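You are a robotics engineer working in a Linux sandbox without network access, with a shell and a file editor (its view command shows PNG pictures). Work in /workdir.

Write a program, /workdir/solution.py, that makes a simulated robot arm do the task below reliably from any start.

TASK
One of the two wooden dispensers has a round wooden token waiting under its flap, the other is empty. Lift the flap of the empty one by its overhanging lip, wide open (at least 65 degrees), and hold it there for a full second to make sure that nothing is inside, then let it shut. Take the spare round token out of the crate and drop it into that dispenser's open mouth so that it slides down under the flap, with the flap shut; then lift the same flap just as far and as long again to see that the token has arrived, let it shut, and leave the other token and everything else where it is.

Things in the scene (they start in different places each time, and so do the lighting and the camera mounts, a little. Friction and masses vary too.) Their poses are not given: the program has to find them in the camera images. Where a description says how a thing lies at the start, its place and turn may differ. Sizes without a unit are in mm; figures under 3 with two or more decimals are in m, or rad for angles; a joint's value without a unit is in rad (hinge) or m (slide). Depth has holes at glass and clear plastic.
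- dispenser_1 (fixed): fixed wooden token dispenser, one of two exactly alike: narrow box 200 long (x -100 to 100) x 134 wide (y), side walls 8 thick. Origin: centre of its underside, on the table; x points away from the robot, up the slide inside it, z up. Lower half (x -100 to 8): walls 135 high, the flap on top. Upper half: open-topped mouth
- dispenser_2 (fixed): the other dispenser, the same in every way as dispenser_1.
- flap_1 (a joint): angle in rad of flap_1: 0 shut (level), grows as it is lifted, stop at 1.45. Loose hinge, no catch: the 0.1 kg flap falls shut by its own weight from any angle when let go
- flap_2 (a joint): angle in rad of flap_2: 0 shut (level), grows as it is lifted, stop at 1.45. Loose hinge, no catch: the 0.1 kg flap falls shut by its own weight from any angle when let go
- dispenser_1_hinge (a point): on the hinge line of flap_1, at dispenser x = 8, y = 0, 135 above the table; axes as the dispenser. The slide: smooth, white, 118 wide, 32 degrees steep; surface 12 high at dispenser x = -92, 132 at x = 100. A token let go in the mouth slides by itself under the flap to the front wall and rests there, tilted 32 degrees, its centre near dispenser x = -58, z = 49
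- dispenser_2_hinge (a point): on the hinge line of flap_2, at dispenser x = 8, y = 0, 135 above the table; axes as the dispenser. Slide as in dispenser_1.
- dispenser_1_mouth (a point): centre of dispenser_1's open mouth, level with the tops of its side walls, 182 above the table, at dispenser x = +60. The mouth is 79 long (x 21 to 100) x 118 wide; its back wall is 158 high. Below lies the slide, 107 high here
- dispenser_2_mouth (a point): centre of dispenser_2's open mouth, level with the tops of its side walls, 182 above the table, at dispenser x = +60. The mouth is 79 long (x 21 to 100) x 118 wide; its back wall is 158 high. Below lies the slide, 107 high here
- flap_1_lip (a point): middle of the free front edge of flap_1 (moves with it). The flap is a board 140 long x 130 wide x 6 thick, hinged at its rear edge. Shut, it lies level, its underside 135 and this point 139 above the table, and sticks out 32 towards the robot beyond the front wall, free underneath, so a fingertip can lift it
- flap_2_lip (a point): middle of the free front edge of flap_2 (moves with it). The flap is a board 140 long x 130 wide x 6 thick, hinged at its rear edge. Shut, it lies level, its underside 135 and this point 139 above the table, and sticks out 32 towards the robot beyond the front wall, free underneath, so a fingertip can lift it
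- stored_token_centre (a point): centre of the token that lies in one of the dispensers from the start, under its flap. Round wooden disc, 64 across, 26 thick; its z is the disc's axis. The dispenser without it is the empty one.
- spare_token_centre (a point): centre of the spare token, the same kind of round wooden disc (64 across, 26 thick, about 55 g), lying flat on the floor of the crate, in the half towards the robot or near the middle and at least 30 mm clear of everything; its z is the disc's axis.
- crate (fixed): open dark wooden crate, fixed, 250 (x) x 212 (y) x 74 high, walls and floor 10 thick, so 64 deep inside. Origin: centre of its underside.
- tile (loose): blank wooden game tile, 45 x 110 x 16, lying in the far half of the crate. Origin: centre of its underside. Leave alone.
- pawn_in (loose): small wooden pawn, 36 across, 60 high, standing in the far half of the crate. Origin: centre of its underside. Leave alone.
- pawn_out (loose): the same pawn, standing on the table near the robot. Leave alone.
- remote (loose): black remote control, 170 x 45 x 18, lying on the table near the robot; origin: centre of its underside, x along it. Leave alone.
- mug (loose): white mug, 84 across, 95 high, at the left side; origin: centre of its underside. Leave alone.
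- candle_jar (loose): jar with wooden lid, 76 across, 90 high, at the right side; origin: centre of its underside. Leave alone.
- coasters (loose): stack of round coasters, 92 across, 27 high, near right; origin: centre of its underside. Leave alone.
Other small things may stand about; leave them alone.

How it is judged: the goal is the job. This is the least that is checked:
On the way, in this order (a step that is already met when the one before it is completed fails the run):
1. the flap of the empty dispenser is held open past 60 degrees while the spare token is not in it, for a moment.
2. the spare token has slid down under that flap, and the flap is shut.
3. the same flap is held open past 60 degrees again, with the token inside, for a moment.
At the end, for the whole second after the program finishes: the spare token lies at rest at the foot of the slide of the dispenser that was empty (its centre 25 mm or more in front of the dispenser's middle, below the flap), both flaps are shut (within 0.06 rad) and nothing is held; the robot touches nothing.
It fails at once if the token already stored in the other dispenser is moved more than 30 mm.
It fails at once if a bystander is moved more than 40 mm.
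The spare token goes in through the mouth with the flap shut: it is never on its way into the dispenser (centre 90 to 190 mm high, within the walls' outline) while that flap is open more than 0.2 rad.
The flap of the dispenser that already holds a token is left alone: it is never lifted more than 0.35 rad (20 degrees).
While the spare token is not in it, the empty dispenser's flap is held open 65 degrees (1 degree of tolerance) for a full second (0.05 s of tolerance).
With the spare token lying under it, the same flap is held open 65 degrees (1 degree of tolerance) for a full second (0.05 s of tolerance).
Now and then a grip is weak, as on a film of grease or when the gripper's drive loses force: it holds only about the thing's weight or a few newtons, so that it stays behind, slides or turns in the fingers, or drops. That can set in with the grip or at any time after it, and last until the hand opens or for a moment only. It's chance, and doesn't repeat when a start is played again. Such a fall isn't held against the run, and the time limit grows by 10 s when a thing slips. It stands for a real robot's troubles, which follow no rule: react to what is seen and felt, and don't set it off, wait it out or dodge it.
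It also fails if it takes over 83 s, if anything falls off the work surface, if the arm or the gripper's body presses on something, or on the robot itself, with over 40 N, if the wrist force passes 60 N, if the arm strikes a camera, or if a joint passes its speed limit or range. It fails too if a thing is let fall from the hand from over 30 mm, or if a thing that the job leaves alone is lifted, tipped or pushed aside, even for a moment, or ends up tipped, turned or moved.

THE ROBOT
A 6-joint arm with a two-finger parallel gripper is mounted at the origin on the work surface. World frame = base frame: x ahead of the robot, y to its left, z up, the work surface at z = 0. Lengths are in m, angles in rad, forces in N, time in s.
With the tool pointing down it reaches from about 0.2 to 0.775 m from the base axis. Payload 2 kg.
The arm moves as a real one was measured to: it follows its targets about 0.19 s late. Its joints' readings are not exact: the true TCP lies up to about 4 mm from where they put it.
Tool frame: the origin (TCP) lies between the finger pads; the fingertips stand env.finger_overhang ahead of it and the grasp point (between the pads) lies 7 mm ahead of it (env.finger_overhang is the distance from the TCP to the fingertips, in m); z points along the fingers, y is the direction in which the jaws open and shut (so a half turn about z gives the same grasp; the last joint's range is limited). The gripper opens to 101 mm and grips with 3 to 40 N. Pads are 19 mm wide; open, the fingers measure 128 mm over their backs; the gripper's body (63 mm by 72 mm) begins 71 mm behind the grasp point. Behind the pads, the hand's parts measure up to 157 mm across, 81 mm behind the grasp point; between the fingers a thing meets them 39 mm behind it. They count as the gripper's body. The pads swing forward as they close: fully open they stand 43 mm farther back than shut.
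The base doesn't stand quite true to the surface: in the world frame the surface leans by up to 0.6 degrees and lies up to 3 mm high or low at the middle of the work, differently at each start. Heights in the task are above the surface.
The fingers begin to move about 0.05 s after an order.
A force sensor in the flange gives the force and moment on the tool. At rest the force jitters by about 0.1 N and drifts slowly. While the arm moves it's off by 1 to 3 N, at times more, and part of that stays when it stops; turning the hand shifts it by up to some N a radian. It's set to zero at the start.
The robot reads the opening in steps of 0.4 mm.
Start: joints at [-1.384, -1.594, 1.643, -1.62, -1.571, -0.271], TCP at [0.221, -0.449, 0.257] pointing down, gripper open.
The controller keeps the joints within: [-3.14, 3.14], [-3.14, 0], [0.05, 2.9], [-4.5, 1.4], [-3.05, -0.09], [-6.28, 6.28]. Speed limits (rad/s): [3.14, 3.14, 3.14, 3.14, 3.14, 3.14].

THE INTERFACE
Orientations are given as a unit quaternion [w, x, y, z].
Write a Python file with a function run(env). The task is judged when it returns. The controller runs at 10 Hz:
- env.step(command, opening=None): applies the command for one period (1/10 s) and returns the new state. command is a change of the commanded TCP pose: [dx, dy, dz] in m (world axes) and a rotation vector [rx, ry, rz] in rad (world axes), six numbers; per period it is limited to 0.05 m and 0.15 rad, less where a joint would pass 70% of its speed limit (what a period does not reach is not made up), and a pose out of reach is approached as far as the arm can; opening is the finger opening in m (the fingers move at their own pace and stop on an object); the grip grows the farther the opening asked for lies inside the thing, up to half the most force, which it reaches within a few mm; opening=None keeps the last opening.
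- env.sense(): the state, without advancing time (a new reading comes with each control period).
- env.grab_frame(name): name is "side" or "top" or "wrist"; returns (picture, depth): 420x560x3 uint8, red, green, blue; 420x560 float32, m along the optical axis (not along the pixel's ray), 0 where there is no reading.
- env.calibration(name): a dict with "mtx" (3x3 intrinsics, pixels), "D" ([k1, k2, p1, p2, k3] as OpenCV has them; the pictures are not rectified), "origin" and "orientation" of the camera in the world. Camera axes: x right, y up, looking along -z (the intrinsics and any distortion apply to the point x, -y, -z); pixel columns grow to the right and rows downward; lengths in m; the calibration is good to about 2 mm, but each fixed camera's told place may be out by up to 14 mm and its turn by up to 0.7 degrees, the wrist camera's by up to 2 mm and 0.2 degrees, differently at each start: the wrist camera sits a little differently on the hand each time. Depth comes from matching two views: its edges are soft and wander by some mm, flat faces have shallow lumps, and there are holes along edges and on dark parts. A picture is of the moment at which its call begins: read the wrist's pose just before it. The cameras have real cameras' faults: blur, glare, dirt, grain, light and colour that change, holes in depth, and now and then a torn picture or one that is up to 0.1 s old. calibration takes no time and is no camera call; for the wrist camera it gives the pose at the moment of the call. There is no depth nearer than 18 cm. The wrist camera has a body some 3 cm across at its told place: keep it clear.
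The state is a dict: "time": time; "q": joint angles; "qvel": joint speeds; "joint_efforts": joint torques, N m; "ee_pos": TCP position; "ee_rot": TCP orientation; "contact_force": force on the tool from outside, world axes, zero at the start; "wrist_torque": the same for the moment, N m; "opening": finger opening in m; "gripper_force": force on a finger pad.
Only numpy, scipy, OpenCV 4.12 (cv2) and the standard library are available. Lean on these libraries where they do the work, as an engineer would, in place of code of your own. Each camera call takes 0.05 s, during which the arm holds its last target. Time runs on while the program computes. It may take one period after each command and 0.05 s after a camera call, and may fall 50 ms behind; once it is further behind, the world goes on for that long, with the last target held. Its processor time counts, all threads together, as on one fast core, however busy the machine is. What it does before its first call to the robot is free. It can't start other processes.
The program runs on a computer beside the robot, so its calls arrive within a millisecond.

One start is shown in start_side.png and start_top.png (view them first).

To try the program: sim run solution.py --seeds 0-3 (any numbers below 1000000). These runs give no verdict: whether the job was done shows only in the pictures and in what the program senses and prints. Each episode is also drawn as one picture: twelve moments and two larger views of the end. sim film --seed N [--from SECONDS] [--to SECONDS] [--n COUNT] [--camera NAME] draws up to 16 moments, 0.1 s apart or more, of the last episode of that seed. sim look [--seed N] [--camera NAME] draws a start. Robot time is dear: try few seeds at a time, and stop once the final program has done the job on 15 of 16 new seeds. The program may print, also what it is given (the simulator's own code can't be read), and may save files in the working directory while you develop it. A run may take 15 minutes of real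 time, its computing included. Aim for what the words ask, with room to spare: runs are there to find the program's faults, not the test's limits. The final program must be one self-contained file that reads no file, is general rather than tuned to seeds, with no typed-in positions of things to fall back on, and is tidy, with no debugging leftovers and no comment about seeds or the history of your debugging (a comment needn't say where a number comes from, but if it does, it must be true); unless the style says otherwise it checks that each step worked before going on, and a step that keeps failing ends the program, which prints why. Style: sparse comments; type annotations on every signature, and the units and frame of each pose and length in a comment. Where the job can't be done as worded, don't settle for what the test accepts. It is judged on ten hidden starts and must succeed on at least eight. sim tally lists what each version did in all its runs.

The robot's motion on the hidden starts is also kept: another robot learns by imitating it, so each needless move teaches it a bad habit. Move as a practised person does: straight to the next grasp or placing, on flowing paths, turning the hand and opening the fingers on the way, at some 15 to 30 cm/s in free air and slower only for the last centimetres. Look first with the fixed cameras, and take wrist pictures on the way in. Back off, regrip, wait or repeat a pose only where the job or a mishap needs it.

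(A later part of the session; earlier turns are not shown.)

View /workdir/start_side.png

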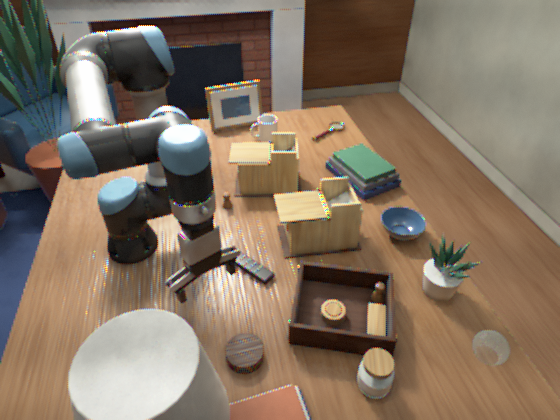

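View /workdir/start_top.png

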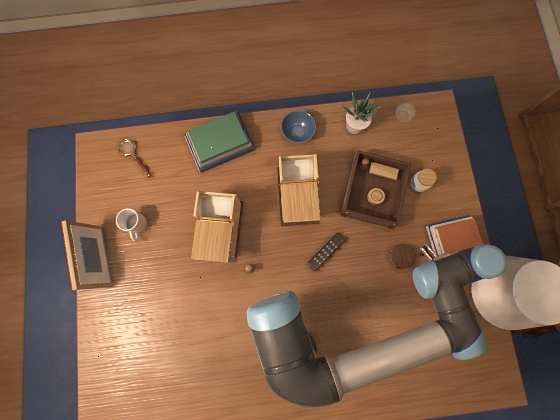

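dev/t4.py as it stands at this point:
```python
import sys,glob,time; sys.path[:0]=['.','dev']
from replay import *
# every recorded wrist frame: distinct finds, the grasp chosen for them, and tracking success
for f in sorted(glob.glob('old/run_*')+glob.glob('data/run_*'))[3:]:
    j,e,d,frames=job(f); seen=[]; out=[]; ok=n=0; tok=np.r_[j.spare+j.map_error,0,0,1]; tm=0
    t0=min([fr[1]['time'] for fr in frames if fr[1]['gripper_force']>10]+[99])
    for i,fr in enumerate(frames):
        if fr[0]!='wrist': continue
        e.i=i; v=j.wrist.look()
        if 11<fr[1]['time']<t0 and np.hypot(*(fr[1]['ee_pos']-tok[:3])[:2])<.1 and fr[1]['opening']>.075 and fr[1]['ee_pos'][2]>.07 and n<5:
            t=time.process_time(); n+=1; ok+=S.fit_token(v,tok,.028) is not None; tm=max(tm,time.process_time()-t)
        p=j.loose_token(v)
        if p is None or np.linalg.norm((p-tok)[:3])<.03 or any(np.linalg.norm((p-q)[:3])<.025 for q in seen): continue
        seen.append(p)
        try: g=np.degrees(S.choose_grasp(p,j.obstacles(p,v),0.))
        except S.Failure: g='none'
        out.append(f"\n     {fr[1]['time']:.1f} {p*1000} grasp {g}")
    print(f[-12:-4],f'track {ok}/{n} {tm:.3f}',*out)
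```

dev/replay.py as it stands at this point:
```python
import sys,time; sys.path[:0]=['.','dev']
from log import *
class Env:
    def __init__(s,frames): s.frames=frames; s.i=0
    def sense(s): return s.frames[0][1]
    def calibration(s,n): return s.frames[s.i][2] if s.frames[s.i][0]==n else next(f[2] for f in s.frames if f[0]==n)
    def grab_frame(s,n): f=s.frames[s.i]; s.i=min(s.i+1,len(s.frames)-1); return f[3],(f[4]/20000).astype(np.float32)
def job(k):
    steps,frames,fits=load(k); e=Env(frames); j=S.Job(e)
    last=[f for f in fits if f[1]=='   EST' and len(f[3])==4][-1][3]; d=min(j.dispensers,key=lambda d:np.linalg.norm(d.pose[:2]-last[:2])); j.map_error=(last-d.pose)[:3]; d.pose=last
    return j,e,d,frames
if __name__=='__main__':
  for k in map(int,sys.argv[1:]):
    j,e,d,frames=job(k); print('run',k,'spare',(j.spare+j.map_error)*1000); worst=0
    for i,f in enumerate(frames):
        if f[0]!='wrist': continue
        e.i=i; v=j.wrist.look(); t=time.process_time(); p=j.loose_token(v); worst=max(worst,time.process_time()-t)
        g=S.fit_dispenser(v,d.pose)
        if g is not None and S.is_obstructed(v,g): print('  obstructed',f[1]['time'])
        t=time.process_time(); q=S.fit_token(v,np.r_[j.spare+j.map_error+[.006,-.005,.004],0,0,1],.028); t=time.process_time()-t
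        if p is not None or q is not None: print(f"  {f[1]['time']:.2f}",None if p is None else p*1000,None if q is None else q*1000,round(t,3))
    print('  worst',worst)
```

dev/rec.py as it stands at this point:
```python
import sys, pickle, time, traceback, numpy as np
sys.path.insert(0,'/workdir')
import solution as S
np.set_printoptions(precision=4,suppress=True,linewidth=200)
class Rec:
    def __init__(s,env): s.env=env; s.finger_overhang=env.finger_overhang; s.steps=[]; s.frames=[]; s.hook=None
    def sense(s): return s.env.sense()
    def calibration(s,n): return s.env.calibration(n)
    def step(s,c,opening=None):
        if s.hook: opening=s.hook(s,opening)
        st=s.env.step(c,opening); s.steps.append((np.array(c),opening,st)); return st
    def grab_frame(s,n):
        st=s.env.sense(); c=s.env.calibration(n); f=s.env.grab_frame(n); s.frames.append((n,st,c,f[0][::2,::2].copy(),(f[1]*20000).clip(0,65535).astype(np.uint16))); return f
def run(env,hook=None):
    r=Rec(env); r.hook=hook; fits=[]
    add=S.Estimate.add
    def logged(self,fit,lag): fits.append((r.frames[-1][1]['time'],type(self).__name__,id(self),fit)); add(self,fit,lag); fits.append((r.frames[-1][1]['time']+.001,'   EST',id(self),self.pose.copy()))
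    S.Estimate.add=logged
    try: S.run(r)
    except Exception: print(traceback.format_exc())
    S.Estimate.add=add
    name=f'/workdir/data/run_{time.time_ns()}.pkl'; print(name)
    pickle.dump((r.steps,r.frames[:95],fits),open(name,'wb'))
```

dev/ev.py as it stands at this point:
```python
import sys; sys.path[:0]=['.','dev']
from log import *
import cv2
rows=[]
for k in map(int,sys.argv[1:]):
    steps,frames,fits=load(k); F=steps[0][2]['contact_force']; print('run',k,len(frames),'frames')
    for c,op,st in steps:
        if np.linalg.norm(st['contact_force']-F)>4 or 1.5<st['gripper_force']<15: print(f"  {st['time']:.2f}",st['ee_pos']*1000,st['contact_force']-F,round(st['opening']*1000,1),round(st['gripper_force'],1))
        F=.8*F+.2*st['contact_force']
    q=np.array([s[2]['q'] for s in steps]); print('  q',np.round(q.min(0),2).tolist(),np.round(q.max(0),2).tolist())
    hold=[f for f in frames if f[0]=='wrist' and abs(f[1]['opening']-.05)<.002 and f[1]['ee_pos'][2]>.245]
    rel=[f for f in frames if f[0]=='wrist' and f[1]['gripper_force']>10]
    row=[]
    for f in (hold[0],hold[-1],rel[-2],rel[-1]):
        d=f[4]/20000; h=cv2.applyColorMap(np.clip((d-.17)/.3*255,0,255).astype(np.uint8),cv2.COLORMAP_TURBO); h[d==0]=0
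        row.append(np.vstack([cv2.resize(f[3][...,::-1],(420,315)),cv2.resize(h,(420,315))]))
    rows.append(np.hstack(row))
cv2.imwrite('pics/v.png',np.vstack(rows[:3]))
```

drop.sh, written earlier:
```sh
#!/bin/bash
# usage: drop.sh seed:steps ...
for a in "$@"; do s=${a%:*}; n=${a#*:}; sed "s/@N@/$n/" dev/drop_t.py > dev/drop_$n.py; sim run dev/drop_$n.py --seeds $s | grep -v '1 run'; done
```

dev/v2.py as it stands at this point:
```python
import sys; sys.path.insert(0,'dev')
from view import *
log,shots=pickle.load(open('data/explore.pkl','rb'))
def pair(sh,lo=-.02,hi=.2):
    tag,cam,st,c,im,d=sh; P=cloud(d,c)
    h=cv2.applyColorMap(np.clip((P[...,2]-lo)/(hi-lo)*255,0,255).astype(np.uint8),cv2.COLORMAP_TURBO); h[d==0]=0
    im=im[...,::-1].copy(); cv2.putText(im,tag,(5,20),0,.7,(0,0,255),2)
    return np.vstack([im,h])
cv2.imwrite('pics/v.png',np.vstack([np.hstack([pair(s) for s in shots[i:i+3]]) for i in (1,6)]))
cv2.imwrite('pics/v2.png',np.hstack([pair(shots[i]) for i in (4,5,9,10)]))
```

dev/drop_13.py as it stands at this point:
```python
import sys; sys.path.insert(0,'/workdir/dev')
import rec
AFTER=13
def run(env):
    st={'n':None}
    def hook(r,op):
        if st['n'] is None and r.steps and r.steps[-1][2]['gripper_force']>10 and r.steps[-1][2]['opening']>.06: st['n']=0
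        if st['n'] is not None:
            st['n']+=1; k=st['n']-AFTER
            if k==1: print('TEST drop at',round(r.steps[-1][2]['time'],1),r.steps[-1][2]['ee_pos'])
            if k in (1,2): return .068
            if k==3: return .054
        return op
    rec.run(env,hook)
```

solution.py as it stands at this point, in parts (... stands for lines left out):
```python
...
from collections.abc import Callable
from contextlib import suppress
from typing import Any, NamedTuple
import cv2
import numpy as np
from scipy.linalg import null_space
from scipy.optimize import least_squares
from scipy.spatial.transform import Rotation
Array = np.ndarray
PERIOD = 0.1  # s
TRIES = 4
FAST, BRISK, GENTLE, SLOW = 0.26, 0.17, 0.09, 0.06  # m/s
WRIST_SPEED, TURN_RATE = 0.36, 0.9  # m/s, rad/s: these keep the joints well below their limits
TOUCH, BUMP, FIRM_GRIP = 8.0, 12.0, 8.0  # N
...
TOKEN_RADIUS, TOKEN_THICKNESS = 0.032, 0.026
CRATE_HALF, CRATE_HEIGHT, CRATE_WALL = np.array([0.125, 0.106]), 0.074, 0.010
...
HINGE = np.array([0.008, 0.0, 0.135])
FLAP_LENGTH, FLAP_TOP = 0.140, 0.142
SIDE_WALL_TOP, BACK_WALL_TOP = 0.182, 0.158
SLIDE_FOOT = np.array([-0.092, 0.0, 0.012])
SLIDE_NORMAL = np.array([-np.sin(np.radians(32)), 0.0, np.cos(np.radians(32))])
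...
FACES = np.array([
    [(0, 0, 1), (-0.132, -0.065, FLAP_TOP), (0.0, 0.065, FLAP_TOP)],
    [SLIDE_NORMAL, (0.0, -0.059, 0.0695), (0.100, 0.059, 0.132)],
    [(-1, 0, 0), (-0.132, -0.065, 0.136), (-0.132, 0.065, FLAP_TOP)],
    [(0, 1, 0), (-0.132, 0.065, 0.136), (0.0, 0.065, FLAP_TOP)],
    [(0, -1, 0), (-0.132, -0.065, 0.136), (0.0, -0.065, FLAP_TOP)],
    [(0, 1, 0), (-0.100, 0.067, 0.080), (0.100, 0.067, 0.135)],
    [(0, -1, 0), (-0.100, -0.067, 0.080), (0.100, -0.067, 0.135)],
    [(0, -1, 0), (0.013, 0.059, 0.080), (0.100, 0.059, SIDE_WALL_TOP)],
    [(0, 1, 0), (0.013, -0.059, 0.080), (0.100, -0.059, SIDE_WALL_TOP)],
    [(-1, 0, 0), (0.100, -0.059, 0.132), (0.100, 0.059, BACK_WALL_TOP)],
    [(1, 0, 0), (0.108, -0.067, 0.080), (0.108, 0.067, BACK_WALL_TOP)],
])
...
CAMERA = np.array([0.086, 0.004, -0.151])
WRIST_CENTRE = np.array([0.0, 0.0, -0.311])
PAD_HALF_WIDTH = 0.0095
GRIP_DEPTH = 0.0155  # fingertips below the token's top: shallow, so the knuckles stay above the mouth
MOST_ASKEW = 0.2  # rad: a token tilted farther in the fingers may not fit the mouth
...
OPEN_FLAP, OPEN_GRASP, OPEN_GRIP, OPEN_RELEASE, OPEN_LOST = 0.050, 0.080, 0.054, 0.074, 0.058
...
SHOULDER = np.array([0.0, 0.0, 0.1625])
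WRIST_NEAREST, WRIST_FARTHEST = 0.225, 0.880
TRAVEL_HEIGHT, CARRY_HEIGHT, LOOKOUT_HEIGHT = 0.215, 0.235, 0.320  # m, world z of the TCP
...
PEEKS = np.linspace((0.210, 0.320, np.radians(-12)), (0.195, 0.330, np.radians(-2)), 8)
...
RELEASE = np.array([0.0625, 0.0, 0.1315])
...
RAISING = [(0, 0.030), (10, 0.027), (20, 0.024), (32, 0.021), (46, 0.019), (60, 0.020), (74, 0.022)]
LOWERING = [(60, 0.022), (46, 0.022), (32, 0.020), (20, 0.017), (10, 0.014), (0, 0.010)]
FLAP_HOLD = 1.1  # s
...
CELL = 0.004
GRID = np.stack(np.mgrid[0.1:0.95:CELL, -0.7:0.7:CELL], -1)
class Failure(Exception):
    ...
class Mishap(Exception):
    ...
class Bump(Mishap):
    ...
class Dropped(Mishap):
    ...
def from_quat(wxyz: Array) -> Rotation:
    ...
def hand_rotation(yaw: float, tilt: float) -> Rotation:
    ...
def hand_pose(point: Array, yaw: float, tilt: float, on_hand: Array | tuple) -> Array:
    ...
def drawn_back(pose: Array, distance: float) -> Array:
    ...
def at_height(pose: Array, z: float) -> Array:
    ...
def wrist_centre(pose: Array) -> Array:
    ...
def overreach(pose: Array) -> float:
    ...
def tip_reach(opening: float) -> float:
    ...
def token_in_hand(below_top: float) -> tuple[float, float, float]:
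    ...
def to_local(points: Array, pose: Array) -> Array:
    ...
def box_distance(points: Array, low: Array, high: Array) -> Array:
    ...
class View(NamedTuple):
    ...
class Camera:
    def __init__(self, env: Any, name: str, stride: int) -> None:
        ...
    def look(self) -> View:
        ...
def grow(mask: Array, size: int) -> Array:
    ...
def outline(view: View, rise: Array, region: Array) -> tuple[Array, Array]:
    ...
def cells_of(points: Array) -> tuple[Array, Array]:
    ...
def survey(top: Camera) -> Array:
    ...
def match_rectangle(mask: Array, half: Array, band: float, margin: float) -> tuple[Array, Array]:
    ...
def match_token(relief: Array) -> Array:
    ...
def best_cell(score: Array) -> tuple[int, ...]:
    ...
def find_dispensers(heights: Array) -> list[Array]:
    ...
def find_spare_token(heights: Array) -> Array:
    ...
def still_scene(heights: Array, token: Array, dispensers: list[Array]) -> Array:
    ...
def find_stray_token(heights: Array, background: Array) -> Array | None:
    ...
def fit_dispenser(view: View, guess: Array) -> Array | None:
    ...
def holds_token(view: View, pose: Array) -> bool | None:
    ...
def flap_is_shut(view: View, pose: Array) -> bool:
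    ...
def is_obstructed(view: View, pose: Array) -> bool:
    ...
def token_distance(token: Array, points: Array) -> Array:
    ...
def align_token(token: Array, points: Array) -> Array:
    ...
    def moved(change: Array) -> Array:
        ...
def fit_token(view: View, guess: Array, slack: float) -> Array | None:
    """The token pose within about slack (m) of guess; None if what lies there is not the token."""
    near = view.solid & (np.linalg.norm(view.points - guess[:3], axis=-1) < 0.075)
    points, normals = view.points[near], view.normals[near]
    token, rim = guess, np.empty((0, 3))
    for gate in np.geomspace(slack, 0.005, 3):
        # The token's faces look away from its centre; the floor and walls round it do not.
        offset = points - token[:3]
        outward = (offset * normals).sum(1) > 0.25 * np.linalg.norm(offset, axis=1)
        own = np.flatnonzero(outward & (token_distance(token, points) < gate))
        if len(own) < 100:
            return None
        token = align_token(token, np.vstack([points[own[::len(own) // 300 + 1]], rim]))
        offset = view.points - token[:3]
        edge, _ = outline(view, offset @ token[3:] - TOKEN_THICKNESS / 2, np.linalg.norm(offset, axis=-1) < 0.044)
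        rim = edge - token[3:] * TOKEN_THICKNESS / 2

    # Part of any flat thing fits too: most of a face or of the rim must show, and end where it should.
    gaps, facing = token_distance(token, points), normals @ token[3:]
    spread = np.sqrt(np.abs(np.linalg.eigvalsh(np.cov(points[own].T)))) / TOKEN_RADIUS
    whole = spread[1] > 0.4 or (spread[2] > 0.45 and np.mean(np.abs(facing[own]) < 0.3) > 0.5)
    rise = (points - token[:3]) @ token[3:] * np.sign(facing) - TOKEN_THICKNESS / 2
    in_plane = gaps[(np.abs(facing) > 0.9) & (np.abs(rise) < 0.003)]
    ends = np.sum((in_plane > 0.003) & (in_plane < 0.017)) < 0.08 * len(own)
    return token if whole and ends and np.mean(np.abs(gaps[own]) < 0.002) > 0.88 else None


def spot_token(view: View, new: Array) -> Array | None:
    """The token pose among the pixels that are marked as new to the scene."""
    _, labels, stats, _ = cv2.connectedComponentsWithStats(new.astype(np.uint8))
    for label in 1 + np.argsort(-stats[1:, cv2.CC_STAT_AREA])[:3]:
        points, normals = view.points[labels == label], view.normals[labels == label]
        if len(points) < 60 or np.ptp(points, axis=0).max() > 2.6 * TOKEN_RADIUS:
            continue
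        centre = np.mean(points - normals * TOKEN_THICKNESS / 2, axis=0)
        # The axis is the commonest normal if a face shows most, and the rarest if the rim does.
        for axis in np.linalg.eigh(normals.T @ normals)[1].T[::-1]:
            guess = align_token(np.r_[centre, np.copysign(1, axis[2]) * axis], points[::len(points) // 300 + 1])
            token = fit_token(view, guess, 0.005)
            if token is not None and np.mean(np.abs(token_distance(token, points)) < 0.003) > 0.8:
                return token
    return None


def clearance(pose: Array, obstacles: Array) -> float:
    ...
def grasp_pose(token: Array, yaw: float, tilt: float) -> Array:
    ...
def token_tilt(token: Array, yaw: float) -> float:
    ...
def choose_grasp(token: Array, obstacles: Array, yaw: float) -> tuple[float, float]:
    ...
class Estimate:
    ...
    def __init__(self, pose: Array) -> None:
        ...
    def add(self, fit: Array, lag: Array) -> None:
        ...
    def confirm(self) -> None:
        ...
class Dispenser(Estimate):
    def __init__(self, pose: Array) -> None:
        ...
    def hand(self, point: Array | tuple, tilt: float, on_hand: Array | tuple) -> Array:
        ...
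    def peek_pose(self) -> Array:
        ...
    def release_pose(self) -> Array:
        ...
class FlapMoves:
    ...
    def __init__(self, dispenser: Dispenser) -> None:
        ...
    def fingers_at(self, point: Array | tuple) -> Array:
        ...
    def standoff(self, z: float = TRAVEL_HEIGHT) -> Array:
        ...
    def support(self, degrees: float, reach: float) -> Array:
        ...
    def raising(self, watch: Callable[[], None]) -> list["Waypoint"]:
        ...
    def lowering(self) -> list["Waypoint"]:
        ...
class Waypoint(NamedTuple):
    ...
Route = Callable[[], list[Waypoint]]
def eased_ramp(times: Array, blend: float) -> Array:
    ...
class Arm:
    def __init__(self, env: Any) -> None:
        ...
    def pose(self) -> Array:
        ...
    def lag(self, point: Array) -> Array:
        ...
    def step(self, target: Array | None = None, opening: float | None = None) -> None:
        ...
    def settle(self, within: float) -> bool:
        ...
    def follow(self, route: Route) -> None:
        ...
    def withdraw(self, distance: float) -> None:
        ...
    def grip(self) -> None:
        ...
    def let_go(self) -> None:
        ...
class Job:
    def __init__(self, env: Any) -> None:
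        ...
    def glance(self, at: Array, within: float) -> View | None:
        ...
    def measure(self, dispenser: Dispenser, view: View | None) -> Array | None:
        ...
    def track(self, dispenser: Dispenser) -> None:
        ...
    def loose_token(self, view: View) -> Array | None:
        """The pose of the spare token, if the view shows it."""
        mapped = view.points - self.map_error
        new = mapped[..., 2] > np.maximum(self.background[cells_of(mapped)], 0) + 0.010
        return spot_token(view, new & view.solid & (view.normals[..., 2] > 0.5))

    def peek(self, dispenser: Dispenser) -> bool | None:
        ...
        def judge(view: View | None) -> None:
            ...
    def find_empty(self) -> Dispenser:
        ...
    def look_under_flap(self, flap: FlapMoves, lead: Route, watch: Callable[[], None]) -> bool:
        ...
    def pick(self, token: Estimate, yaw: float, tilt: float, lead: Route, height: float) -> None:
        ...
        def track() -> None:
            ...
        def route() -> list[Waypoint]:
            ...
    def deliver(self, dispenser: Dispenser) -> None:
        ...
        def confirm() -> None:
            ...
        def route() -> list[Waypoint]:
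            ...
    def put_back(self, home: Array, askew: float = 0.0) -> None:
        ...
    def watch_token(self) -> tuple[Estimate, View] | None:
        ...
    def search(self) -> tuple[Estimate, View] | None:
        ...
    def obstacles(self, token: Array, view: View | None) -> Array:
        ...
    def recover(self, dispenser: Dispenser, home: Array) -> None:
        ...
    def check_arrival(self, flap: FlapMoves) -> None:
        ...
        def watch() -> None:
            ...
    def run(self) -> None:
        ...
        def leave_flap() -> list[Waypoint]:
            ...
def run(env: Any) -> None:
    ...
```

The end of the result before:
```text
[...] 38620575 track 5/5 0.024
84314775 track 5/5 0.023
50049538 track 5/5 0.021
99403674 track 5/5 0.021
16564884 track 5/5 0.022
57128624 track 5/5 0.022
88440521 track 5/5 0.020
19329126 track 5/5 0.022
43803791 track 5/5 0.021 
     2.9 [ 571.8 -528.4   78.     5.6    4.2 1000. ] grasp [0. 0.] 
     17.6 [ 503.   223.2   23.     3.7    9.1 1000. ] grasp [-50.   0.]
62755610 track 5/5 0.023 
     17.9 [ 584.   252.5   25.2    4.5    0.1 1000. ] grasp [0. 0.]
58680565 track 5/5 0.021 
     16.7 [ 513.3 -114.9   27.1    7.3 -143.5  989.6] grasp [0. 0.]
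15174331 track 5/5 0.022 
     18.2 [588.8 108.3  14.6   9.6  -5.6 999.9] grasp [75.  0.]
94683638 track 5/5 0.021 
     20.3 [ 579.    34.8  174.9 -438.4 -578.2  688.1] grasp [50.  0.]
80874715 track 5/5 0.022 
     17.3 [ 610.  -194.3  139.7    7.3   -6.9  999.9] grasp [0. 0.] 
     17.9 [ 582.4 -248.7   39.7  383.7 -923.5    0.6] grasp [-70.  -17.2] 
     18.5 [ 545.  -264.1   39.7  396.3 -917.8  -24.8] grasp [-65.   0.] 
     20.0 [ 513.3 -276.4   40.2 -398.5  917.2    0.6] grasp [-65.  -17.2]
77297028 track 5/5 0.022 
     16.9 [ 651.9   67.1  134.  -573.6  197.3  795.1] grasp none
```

```bash
cd /workdir; python3 - <<'E'
s=open('solution.py').read()
def rep(a,b):
    global s
    assert s.count(a)==1,(s.count(a),a)
    s=s.replace(a,b)
a=s.index("    # Part of any flat thing"); b=s.index("def spot_token(")
s=s[:a]+'''    # Part of any flat thing fits too: most of a face or of the rim must show, and end where it should.
    gaps, facing = token_distance(token, points), normals @ token[3:]
    spread = np.sqrt(np.abs(np.linalg.eigvalsh(np.cov(points[own].T)))) / TOKEN_RADIUS
    face_shows = spread[1] > 0.4 and len(rim) > 20 and np.median(np.abs(token_distance(token, rim))) < 0.0015
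    rim_shows = spread[2] > 0.45 and np.mean(np.abs(facing[own]) < 0.3) > 0.5
    rise = (points - token[:3]) @ token[3:] * np.sign(facing) - TOKEN_THICKNESS / 2
    in_plane = gaps[(np.abs(facing) > 0.9) & (np.abs(rise) < 0.003)]
    ends = np.sum((in_plane > 0.003) & (in_plane < 0.017)) < 0.08 * len(own)
    fits = np.mean(np.abs(gaps[own]) < 0.002) > 0.88
    return token if (face_shows or rim_shows) and ends and fits else None


'''+s[b:]
open('solution.py','w').write(s)
E
OMP_NUM_THREADS=1 OPENBLAS_NUM_THREADS=1 python3 dev/t4.py; mv data/run_* old/; dev/drop.sh 7:15 0:16 8:21
```

```text
60922571 track 5/5 0.022 
     17.9 [ 599.9 -358.    21.2   -2.    -5.6 1000. ] grasp [-65.   0.]
97843403 track 5/5 0.021 
     29.7 [ 572.6  150.4   36.8  -45.3 -835.   548.3] grasp [ 85.  -17.2]
51076487 track 4/5 0.021 
     17.1 [562.1  96.7 139.7  11.6  -2.5 999.9] grasp [0. 0.] 
     17.8 [552.   97.9  17.9  11.7  -0.4 999.9] grasp [-70.   0.]
15590897 track 5/5 0.022 
     16.0 [ 637.2   99.    64.7  321.2  932.2 -166.8] grasp [ 70.  -17.2] 
     29.6 [ 682.1   96.5   36.2  251.  -967.9   14.4] grasp [ 90.  -17.2]
38620575 track 5/5 0.022
84314775 track 3/5 0.022
50049538 track 4/5 0.019
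99403674 track 5/5 0.022
16564884 track 5/5 0.021
57128624 track 3/5 0.021
88440521 track 4/5 0.021
19329126 track 5/5 0.020
43803791 track 5/5 0.020 
     2.9 [ 571.8 -528.4   78.     5.6    4.2 1000. ] grasp [0. 0.] 
     17.6 [ 503.   223.2   23.     3.7    9.1 1000. ] grasp [-50.   0.]
62755610 track 5/5 0.021 
     17.9 [ 584.   252.5   25.2    4.5    0.1 1000. ] grasp [0. 0.]
58680565 track 5/5 0.022 
     16.7 [ 513.3 -114.9   27.1    7.3 -143.5  989.6] grasp [0. 0.]
15174331 track 5/5 0.022 
     18.2 [588.8 108.3  14.6   9.6  -5.6 999.9] grasp [75.  0.]
94683638 track 5/5 0.021 
     20.3 [ 579.    34.8  174.9 -438.4 -578.2  688.1] grasp [50.  0.]
80874715 track 3/5 0.023 
     17.3 [ 610.  -194.3  139.7    7.3   -6.9  999.9] grasp [0. 0.] 
     17.9 [ 582.4 -248.7   39.7  383.7 -923.5    0.6] grasp [-70.  -17.2] 
     18.5 [ 545.  -264.1   39.7  396.3 -917.8  -24.8] grasp [-65.   0.] 
     20.0 [ 513.3 -276.4   40.2 -398.5  917.2    0.6] grasp [-65.  -17.2]
77297028 track 5/5 0.021
seed 7: stopped at 16.73 s: the force at the wrist passed 60 N (16.73 s, 0.38 s of it while the program computed)
  peaks (forces smoothed over 0.04 s; joint_speed as a share of its limit): {'wrist_N': 60.34, 'joint_speed': 0.45}
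  printed:
    Trying again: the token slipped from the fingers.
    TEST drop at 16.3 [0.5759 0.3021 0.0942]
seed 7 drawn, picture: /workdir/pics/film_40_7.png
seed 0: ran (31.27 s, 0.62 s of it while the program computed)
  peaks (forces smoothed over 0.04 s; joint_speed as a share of its limit): {'wrist_N': 6.61, 'joint_speed': 0.38}
  printed:
    TEST drop at 15.7 [0.5942 0.1297 0.2348]
    Trying again: the token slipped from the fingers.
    Trying again: the token is not under the flap.
    Stopped: the token lies where the fingers cannot take it.
    /workdir/data/run_1799217077734809737.pkl
seed 0 drawn, picture: /workdir/pics/film_41_0.png
seed 8: ran (27.86 s, 0.41 s of it while the program computed)
  peaks (forces smoothed over 0.04 s; joint_speed as a share of its limit): {'wrist_N': 5.89, 'joint_speed': 0.32}
  printed:
    TEST drop at 17.0 [ 0.5581 -0.3393  0.2262]
    Trying again: the token slipped from the fingers.
    Done: the token lies in the dispenser that was empty, and its flap is shut.
    /workdir/data/run_1799217122957373411.pkl
seed 8 drawn, picture: /workdir/pics/film_42_8.png
```

```bash
cd /workdir; sim film --seed 7 --from 14.5 --to 16.7 --n 12 --camera wrist; cat > dev/t5.py <<'E'
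import sys,glob; sys.path[:0]=['.','dev']
from replay import *
import cv2, inspect
src=inspect.getsource(S.fit_token).replace("    return token if (face","    print('      fit',token*1000,'n',len(own),'spread',np.round(spread*100),'rim',len(rim),np.percentile(token_distance(token,rim)*1000,[10,25,50,75,90]) if len(rim) else 0,'ends',np.sum((in_plane > 0.003) & (in_plane < 0.017)),'inl',round(np.mean(np.abs(gaps[own]) < 0.002),2),face_shows)\n    return token if (face")
exec(src,S.__dict__); ims=[]
j,e,d,frames=job(glob.glob('old/*43803791.pkl')[0])
for i,f in enumerate(frames):
    if f[0]=='wrist' and 2.8<f[1]['time']<3: e.i=i; j.loose_token(j.wrist.look()); ims.append(f[3])
for n in ('57128624','80874715'):
  j,e,d,frames=job(glob.glob(f'old/*{n}.pkl')[0]); tok=np.r_[j.spare+j.map_error,0,0,1]; print(n)
  for i,f in enumerate(frames):
    if f[0]=='wrist' and 11<f[1]['time']<15.5 and f[1]['opening']>.075 and np.hypot(*(f[1]['ee_pos']-tok[:3])[:2])<.1: e.i=i; S.fit_token(j.wrist.look(),tok,.028)
a=cv2.imread('pics/part_10_7.png')[:675]
cv2.imwrite('pics/v.png',np.hstack([a,cv2.resize(ims[0][...,::-1],(900,675))]))
E
python3 dev/t5.py
```

View /workdir/pics/v.png

```text
picture: /workdir/pics/part_10_7.png
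      fit [ 579.1 -339.7  127.4   55.4   15.5  998.3] n 1543 spread [ 3. 42. 61.] rim 41 [-9.2 -8.8 -3.9  4.5  9.9] ends 891 inl 0.89 False
      fit [ 581.2 -341.   127.2   68.    19.6  997.5] n 1482 spread [ 3. 40. 60.] rim 51 [-9.5 -8.9 -3.8  6.6  9. ] ends 850 inl 0.89 False
      fit [ 575.7 -344.2  112.  -771.2  567.8  287.9] n 742 spread [ 3. 29. 41.] rim 0 0 ends 1 inl 0.59 False
      fit [ 571.8 -528.4   78.     5.6    4.2 1000. ] n 1005 spread [ 5. 41. 53.] rim 52 [-1.8 -1.2 -0.2  0.7  2.7] ends 0 inl 1.0 True
57128624
      fit [ 541.1 -224.4   26.3    9.5    1.6 1000. ] n 1033 spread [21. 50. 50.] rim 140 [-2.6 -2.  -1.5 -0.7 -0.3] ends 0 inl 0.95 False
      fit [ 541.1 -225.1   25.9    4.3    2.4 1000. ] n 1055 spread [22. 50. 51.] rim 138 [-2.6 -2.2 -1.6 -1.  -0.4] ends 0 inl 0.95 False
      fit [ 540.4 -225.7   25.7    7.2    2.4 1000. ] n 1134 spread [20. 49. 51.] rim 145 [-2.4 -1.8 -1.2 -0.7 -0.3] ends 0 inl 0.97 True
      fit [ 540.7 -225.5   25.5    9.8    0.9 1000. ] n 1380 spread [20. 48. 51.] rim 156 [-2.4 -1.6 -1.1 -0.4 -0.1] ends 0 inl 0.98 True
      fit [ 540.5 -225.7   25.5    6.7    0.6 1000. ] n 1783 spread [19. 48. 51.] rim 166 [-1.8 -1.3 -0.9 -0.4 -0.1] ends 0 inl 0.99 True
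80874715
      fit [ 560.6 -322.1   20.7   -3.3   -0.6 1000. ] n 982 spread [21. 50. 51.] rim 136 [-2.7 -2.3 -1.6 -0.9 -0.2] ends 0 inl 0.96 False
      fit [ 560.7 -323.1   20.5   -0.6    4.1 1000. ] n 1013 spread [22. 50. 51.] rim 138 [-2.4 -2.  -1.5 -0.8 -0.1] ends 0 inl 0.95 False
      fit [ 560.5 -322.7   20.3    0.1    2.9 1000. ] n 1124 spread [21. 49. 51.] rim 142 [-2.1 -1.7 -1.1 -0.6 -0.1] ends 0 inl 0.98 True
      fit [ 560.2 -322.7   20.5    0.2   -3.2 1000. ] n 1367 spread [20. 49. 51.] rim 155 [-2.1 -1.7 -1.1 -0.6 -0. ] ends 0 inl 0.98 True
      fit [ 560.5 -322.1    9.7    2.8   -2.  1000. ] n 1650 spread [19. 48. 52.] rim 163 [-1.7 -1.3 -0.8 -0.3  0.3] ends 0 inl 0.99 True
```

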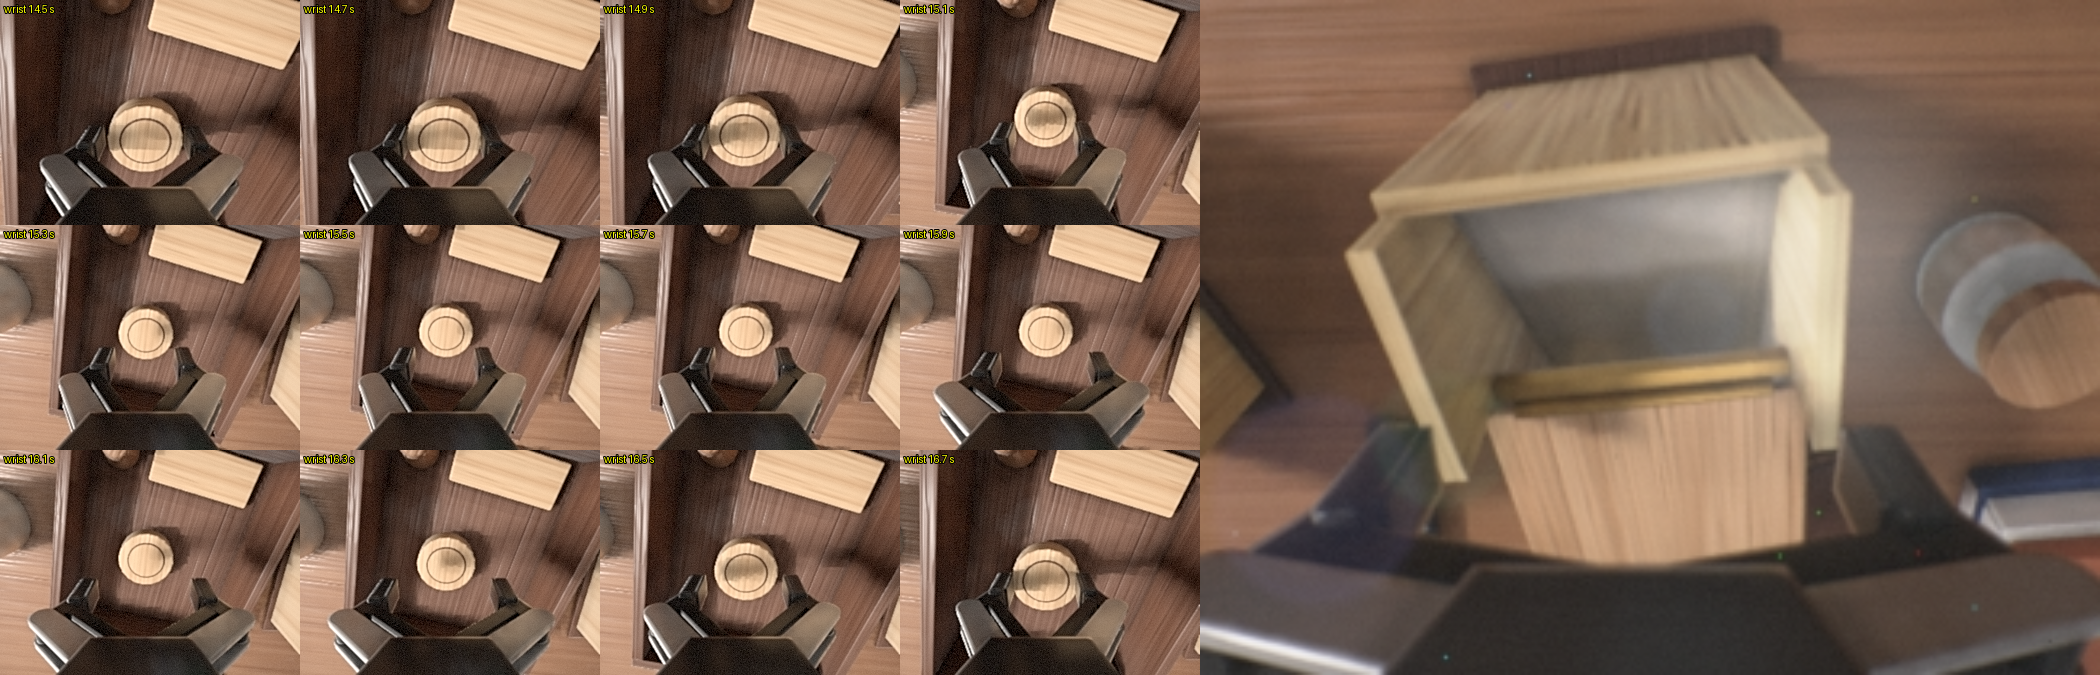

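```bash
cd /workdir; python3 - <<'E'
s=open('solution.py').read()
def rep(a,b):
    global s
    assert s.count(a)==1,(s.count(a),a)
    s=s.replace(a,b)
rep("rim))) < 0.0015","rim))) < 0.003")
rep("""        return spot_token(view, new & view.solid & (view.normals[..., 2] > 0.5))
""","""        token = spot_token(view, new & view.solid & (view.normals[..., 2] > 0.5))
        if token is None:
            return None
        # Other things are round too, but they stood there from the start.
        centre = token[:3] - self.map_error
        return token if cv2.erode(self.heights, np.ones((5, 5)))[cells_of(centre)] < centre[2] else None
""")
open('solution.py','w').write(s)
E
OMP_NUM_THREADS=1 OPENBLAS_NUM_THREADS=1 python3 dev/t4.py | grep -v "5/5 ......$"
cat > dev/upright.py <<'E'
import sys; sys.path.insert(0,'/workdir/dev')
import rec, numpy as np
S=rec.S
def run(env):
    choose,deliver=S.choose_grasp,S.Job.deliver
    def first(tok,ob,yaw):
        S.choose_grasp=choose; return choose(tok,ob,yaw)[0],-.55
    def stand(job,d):
        S.Job.deliver=deliver; a=job.arm; p=a.target.copy(); up=np.r_[p[:2],p[2]+.05,p[3],.8]
        S.Job.put_back=(lambda f: lambda s,h,k=0.: f(s,np.r_[h[:4],0.],k))(S.Job.put_back)
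        a.follow(lambda:[S.Waypoint(p+[0,0,.05,0,0],.1),S.Waypoint(up,.1),S.Waypoint(up-[0,0,.029,0,0],.04)]); a.settle(.001); a.let_go(); a.step(); a.step(); a.withdraw(.05)
        g=np.r_[p[:2],.18,p[3],0]; a.follow(lambda:[S.Waypoint(g,.15)]); raise S.Mishap('TEST stood up')
    S.choose_grasp=first; S.Job.deliver=stand
    rec.run(env)
E
mv data/run_* old/; sim run dev/upright.py --seeds 11; sim film --seed 11 --from 17 --to 33 --n 16 --camera wrist;  python3 dev/ev.py 0
```

View /workdir/pics/part_11_11.png

```text
84314775 track 5/5 0.021
50049538 track 5/5 0.020
99403674 track 5/5 0.023
16564884 track 5/5 0.021
57128624 track 5/5 0.022
88440521 track 5/5 0.021
19329126 track 5/5 0.022
     2.9 [ 571.8 -528.4   78.     5.6    4.2 1000. ] grasp [0. 0.] 
     17.6 [ 503.   223.2   23.     3.7    9.1 1000. ] grasp [-50.   0.]
     17.9 [ 584.   252.5   25.2    4.5    0.1 1000. ] grasp [0. 0.]
     16.7 [ 513.3 -114.9   27.1    7.3 -143.5  989.6] grasp [0. 0.]
     18.2 [588.8 108.3  14.6   9.6  -5.6 999.9] grasp [75.  0.]
     20.3 [ 579.    34.8  174.9 -438.4 -578.2  688.1] grasp [50.  0.]
     17.3 [ 610.  -194.3  139.7    7.3   -6.9  999.9] grasp [0. 0.] 
     17.9 [ 582.4 -248.7   39.7  383.7 -923.5    0.6] grasp [-70.  -17.2] 
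     18.5 [ 545.  -264.1   39.7  396.3 -917.8  -24.8] grasp [-65.   0.] 
     20.0 [ 513.3 -276.4   40.2 -398.5  917.2    0.6] grasp [-65.  -17.2]
     16.9 [ 651.9   67.1  134.  -573.6  197.3  795.1] grasp none
     18.1 [ 581.2   32.   173.8 -355.6 -627.9  692.3] grasp [60.  0.]
     18.4 [ 580.  -119.8  186.2  474.4  847.3 -239. ] grasp [60.  0.] 
     19.1 [ 495.8 -176.9   45.8  681.5  238.2  692. ] grasp none
     17.3 [ 610.4 -193.3  186.2    3.8   -7.7 1000. ] grasp [0. 0.] 
     18.0 [ 601.9 -312.5   21.9    4.1  -20.9  999.8] grasp [-5.  0.]
     17.3 [ 608.2 -229.2   43.3  142.3  468.   872.2] grasp [85.  0.] 
     17.9 [ 599.9 -358.    21.2   -2.    -5.6 1000. ] grasp [-65.   0.]
     29.7 [ 572.6  150.4   36.8  -45.3 -835.   548.3] grasp [ 85.  -17.2]
     17.1 [562.1  96.7 139.7  11.6  -2.5 999.9] grasp [0. 0.] 
     17.8 [552.   97.9  17.9  11.7  -0.4 999.9] grasp [-70.   0.]
     16.0 [ 637.2   99.    64.7  321.2  932.2 -166.8] grasp [ 70.  -17.2] 
     29.6 [ 682.1   96.5   36.2  251.  -967.9   14.4] grasp [ 90.  -17.2]
seed 11: ran (37.73 s, 0.43 s of it while the program computed)
  peaks (forces smoothed over 0.04 s; joint_speed as a share of its limit): {'wrist_N': 13.79, 'joint_speed': 0.4}
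  printed:
    Trying again: the hand met something.
    Done: the token lies in the dispenser that was empty, and its flap is shut.
    /workdir/data/run_1799217264604193158.pkl
seed 11 drawn, picture: /workdir/pics/film_43_11.png
1 run
picture: /workdir/pics/part_11_11.png
run 0 64 frames
  15.28 [436.2  90.4  26.4] [ 0.9 -0.5 15. ] 63.2 17.3
  15.38 [436.3  90.4  26.5] [ 0.4 -0.3  5.1] 63.2 19.3
  15.48 [436.2  90.4  26.7] [-0.  -0.  -4.8] 63.2 22.4
  20.28 [436.2  90.5  41.6] [1.  0.3 8.7] 63.2 22.9
  20.38 [437.3  90.3  39.9] [ 2.9 -0.1 13.3] 63.2 23.7
  23.78 [440.9  90.4  27.3] [-3.5  0.1 14.5] 63.2 16.6
  23.98 [440.8  90.5  28.2] [ 0.8 -0.4 -4.8] 63.2 22.4
  24.08 [440.6  90.5  32.8] [ 0.7  0.2 -4.5] 63.2 22.4
  24.18 [440.8  90.4  44.1] [ 0.7  0.1 -4.1] 63.2 22.4
  25.73 [509.5 -92.  235. ] [0.5 1.2 0.2] 63.6 8.0
  25.83 [ 516.8 -111.7  235.2] [ 0.1  1.  -0.9] 63.6 7.4
  25.98 [ 527.8 -141.5  235.1] [-0.7 -0.4  0.5] 63.6 7.4
  26.08 [ 535.1 -160.7  235.2] [ 0.   1.4 -0.3] 63.6 7.4
  26.23 [ 546.1 -190.3  235.1] [ 0.5 -1.4  0. ] 63.6 7.4
  26.33 [ 553.4 -209.3  235.2] [ 1.  -0.4  0.1] 63.6 7.4
  26.48 [ 563.9 -237.3  233.9] [0.2 0.3 1.1] 63.6 7.4
  26.58 [ 569.8 -252.8  231.4] [ 0.3 -0.6  0.5] 63.6 7.4
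  26.73 [ 576.4 -271.1  223.4] [0.9 0.1 0.4] 63.6 7.4
  26.83 [ 579.1 -278.5  215.3] [ 0.2 -0.5  0. ] 63.6 7.4
  26.98 [ 580.9 -284.3  199.3] [ 0.4 -0.1 -0.2] 63.6 7.4
  27.08 [ 581.4 -285.6  189.1] [ 0.1 -1.2 -0.1] 63.6 7.4
  27.18 [ 581.4 -286.1  179.6] [ 0.9  0.1 -0.4] 63.6 7.4
  27.28 [ 581.4 -286.2  171.9] [0.1 0.4 0.2] 63.6 7.4
  27.38 [ 581.4 -286.3  165.3] [-0.3 -0.1 -0.1] 63.6 7.4
  27.48 [ 581.4 -286.3  159.2] [ 0.1  0.1 -0.4] 63.6 7.4
  27.58 [ 581.3 -286.3  154.3] [-0.3 -0.6 -1.1] 63.6 7.4
  27.68 [ 581.3 -286.3  151.3] [-0.1 -0.1 -0.1] 63.6 7.4
  27.78 [ 581.3 -286.3  149.9] [-0.2  0.1  0.2] 63.6 7.4
  q [-1.51, -2.21, 0.95, -2.62, -1.66, -1.27] [-0.1, -0.98, 2.62, -0.97, -0.89, 0.06]
Traceback (most recent call last):
  File "/workdir/dev/ev.py", line 14, in <module>
    for f in (hold[0],hold[-1],rel[-2],rel[-1]):
                               ~~~^^^^
IndexError: list index out of range
```

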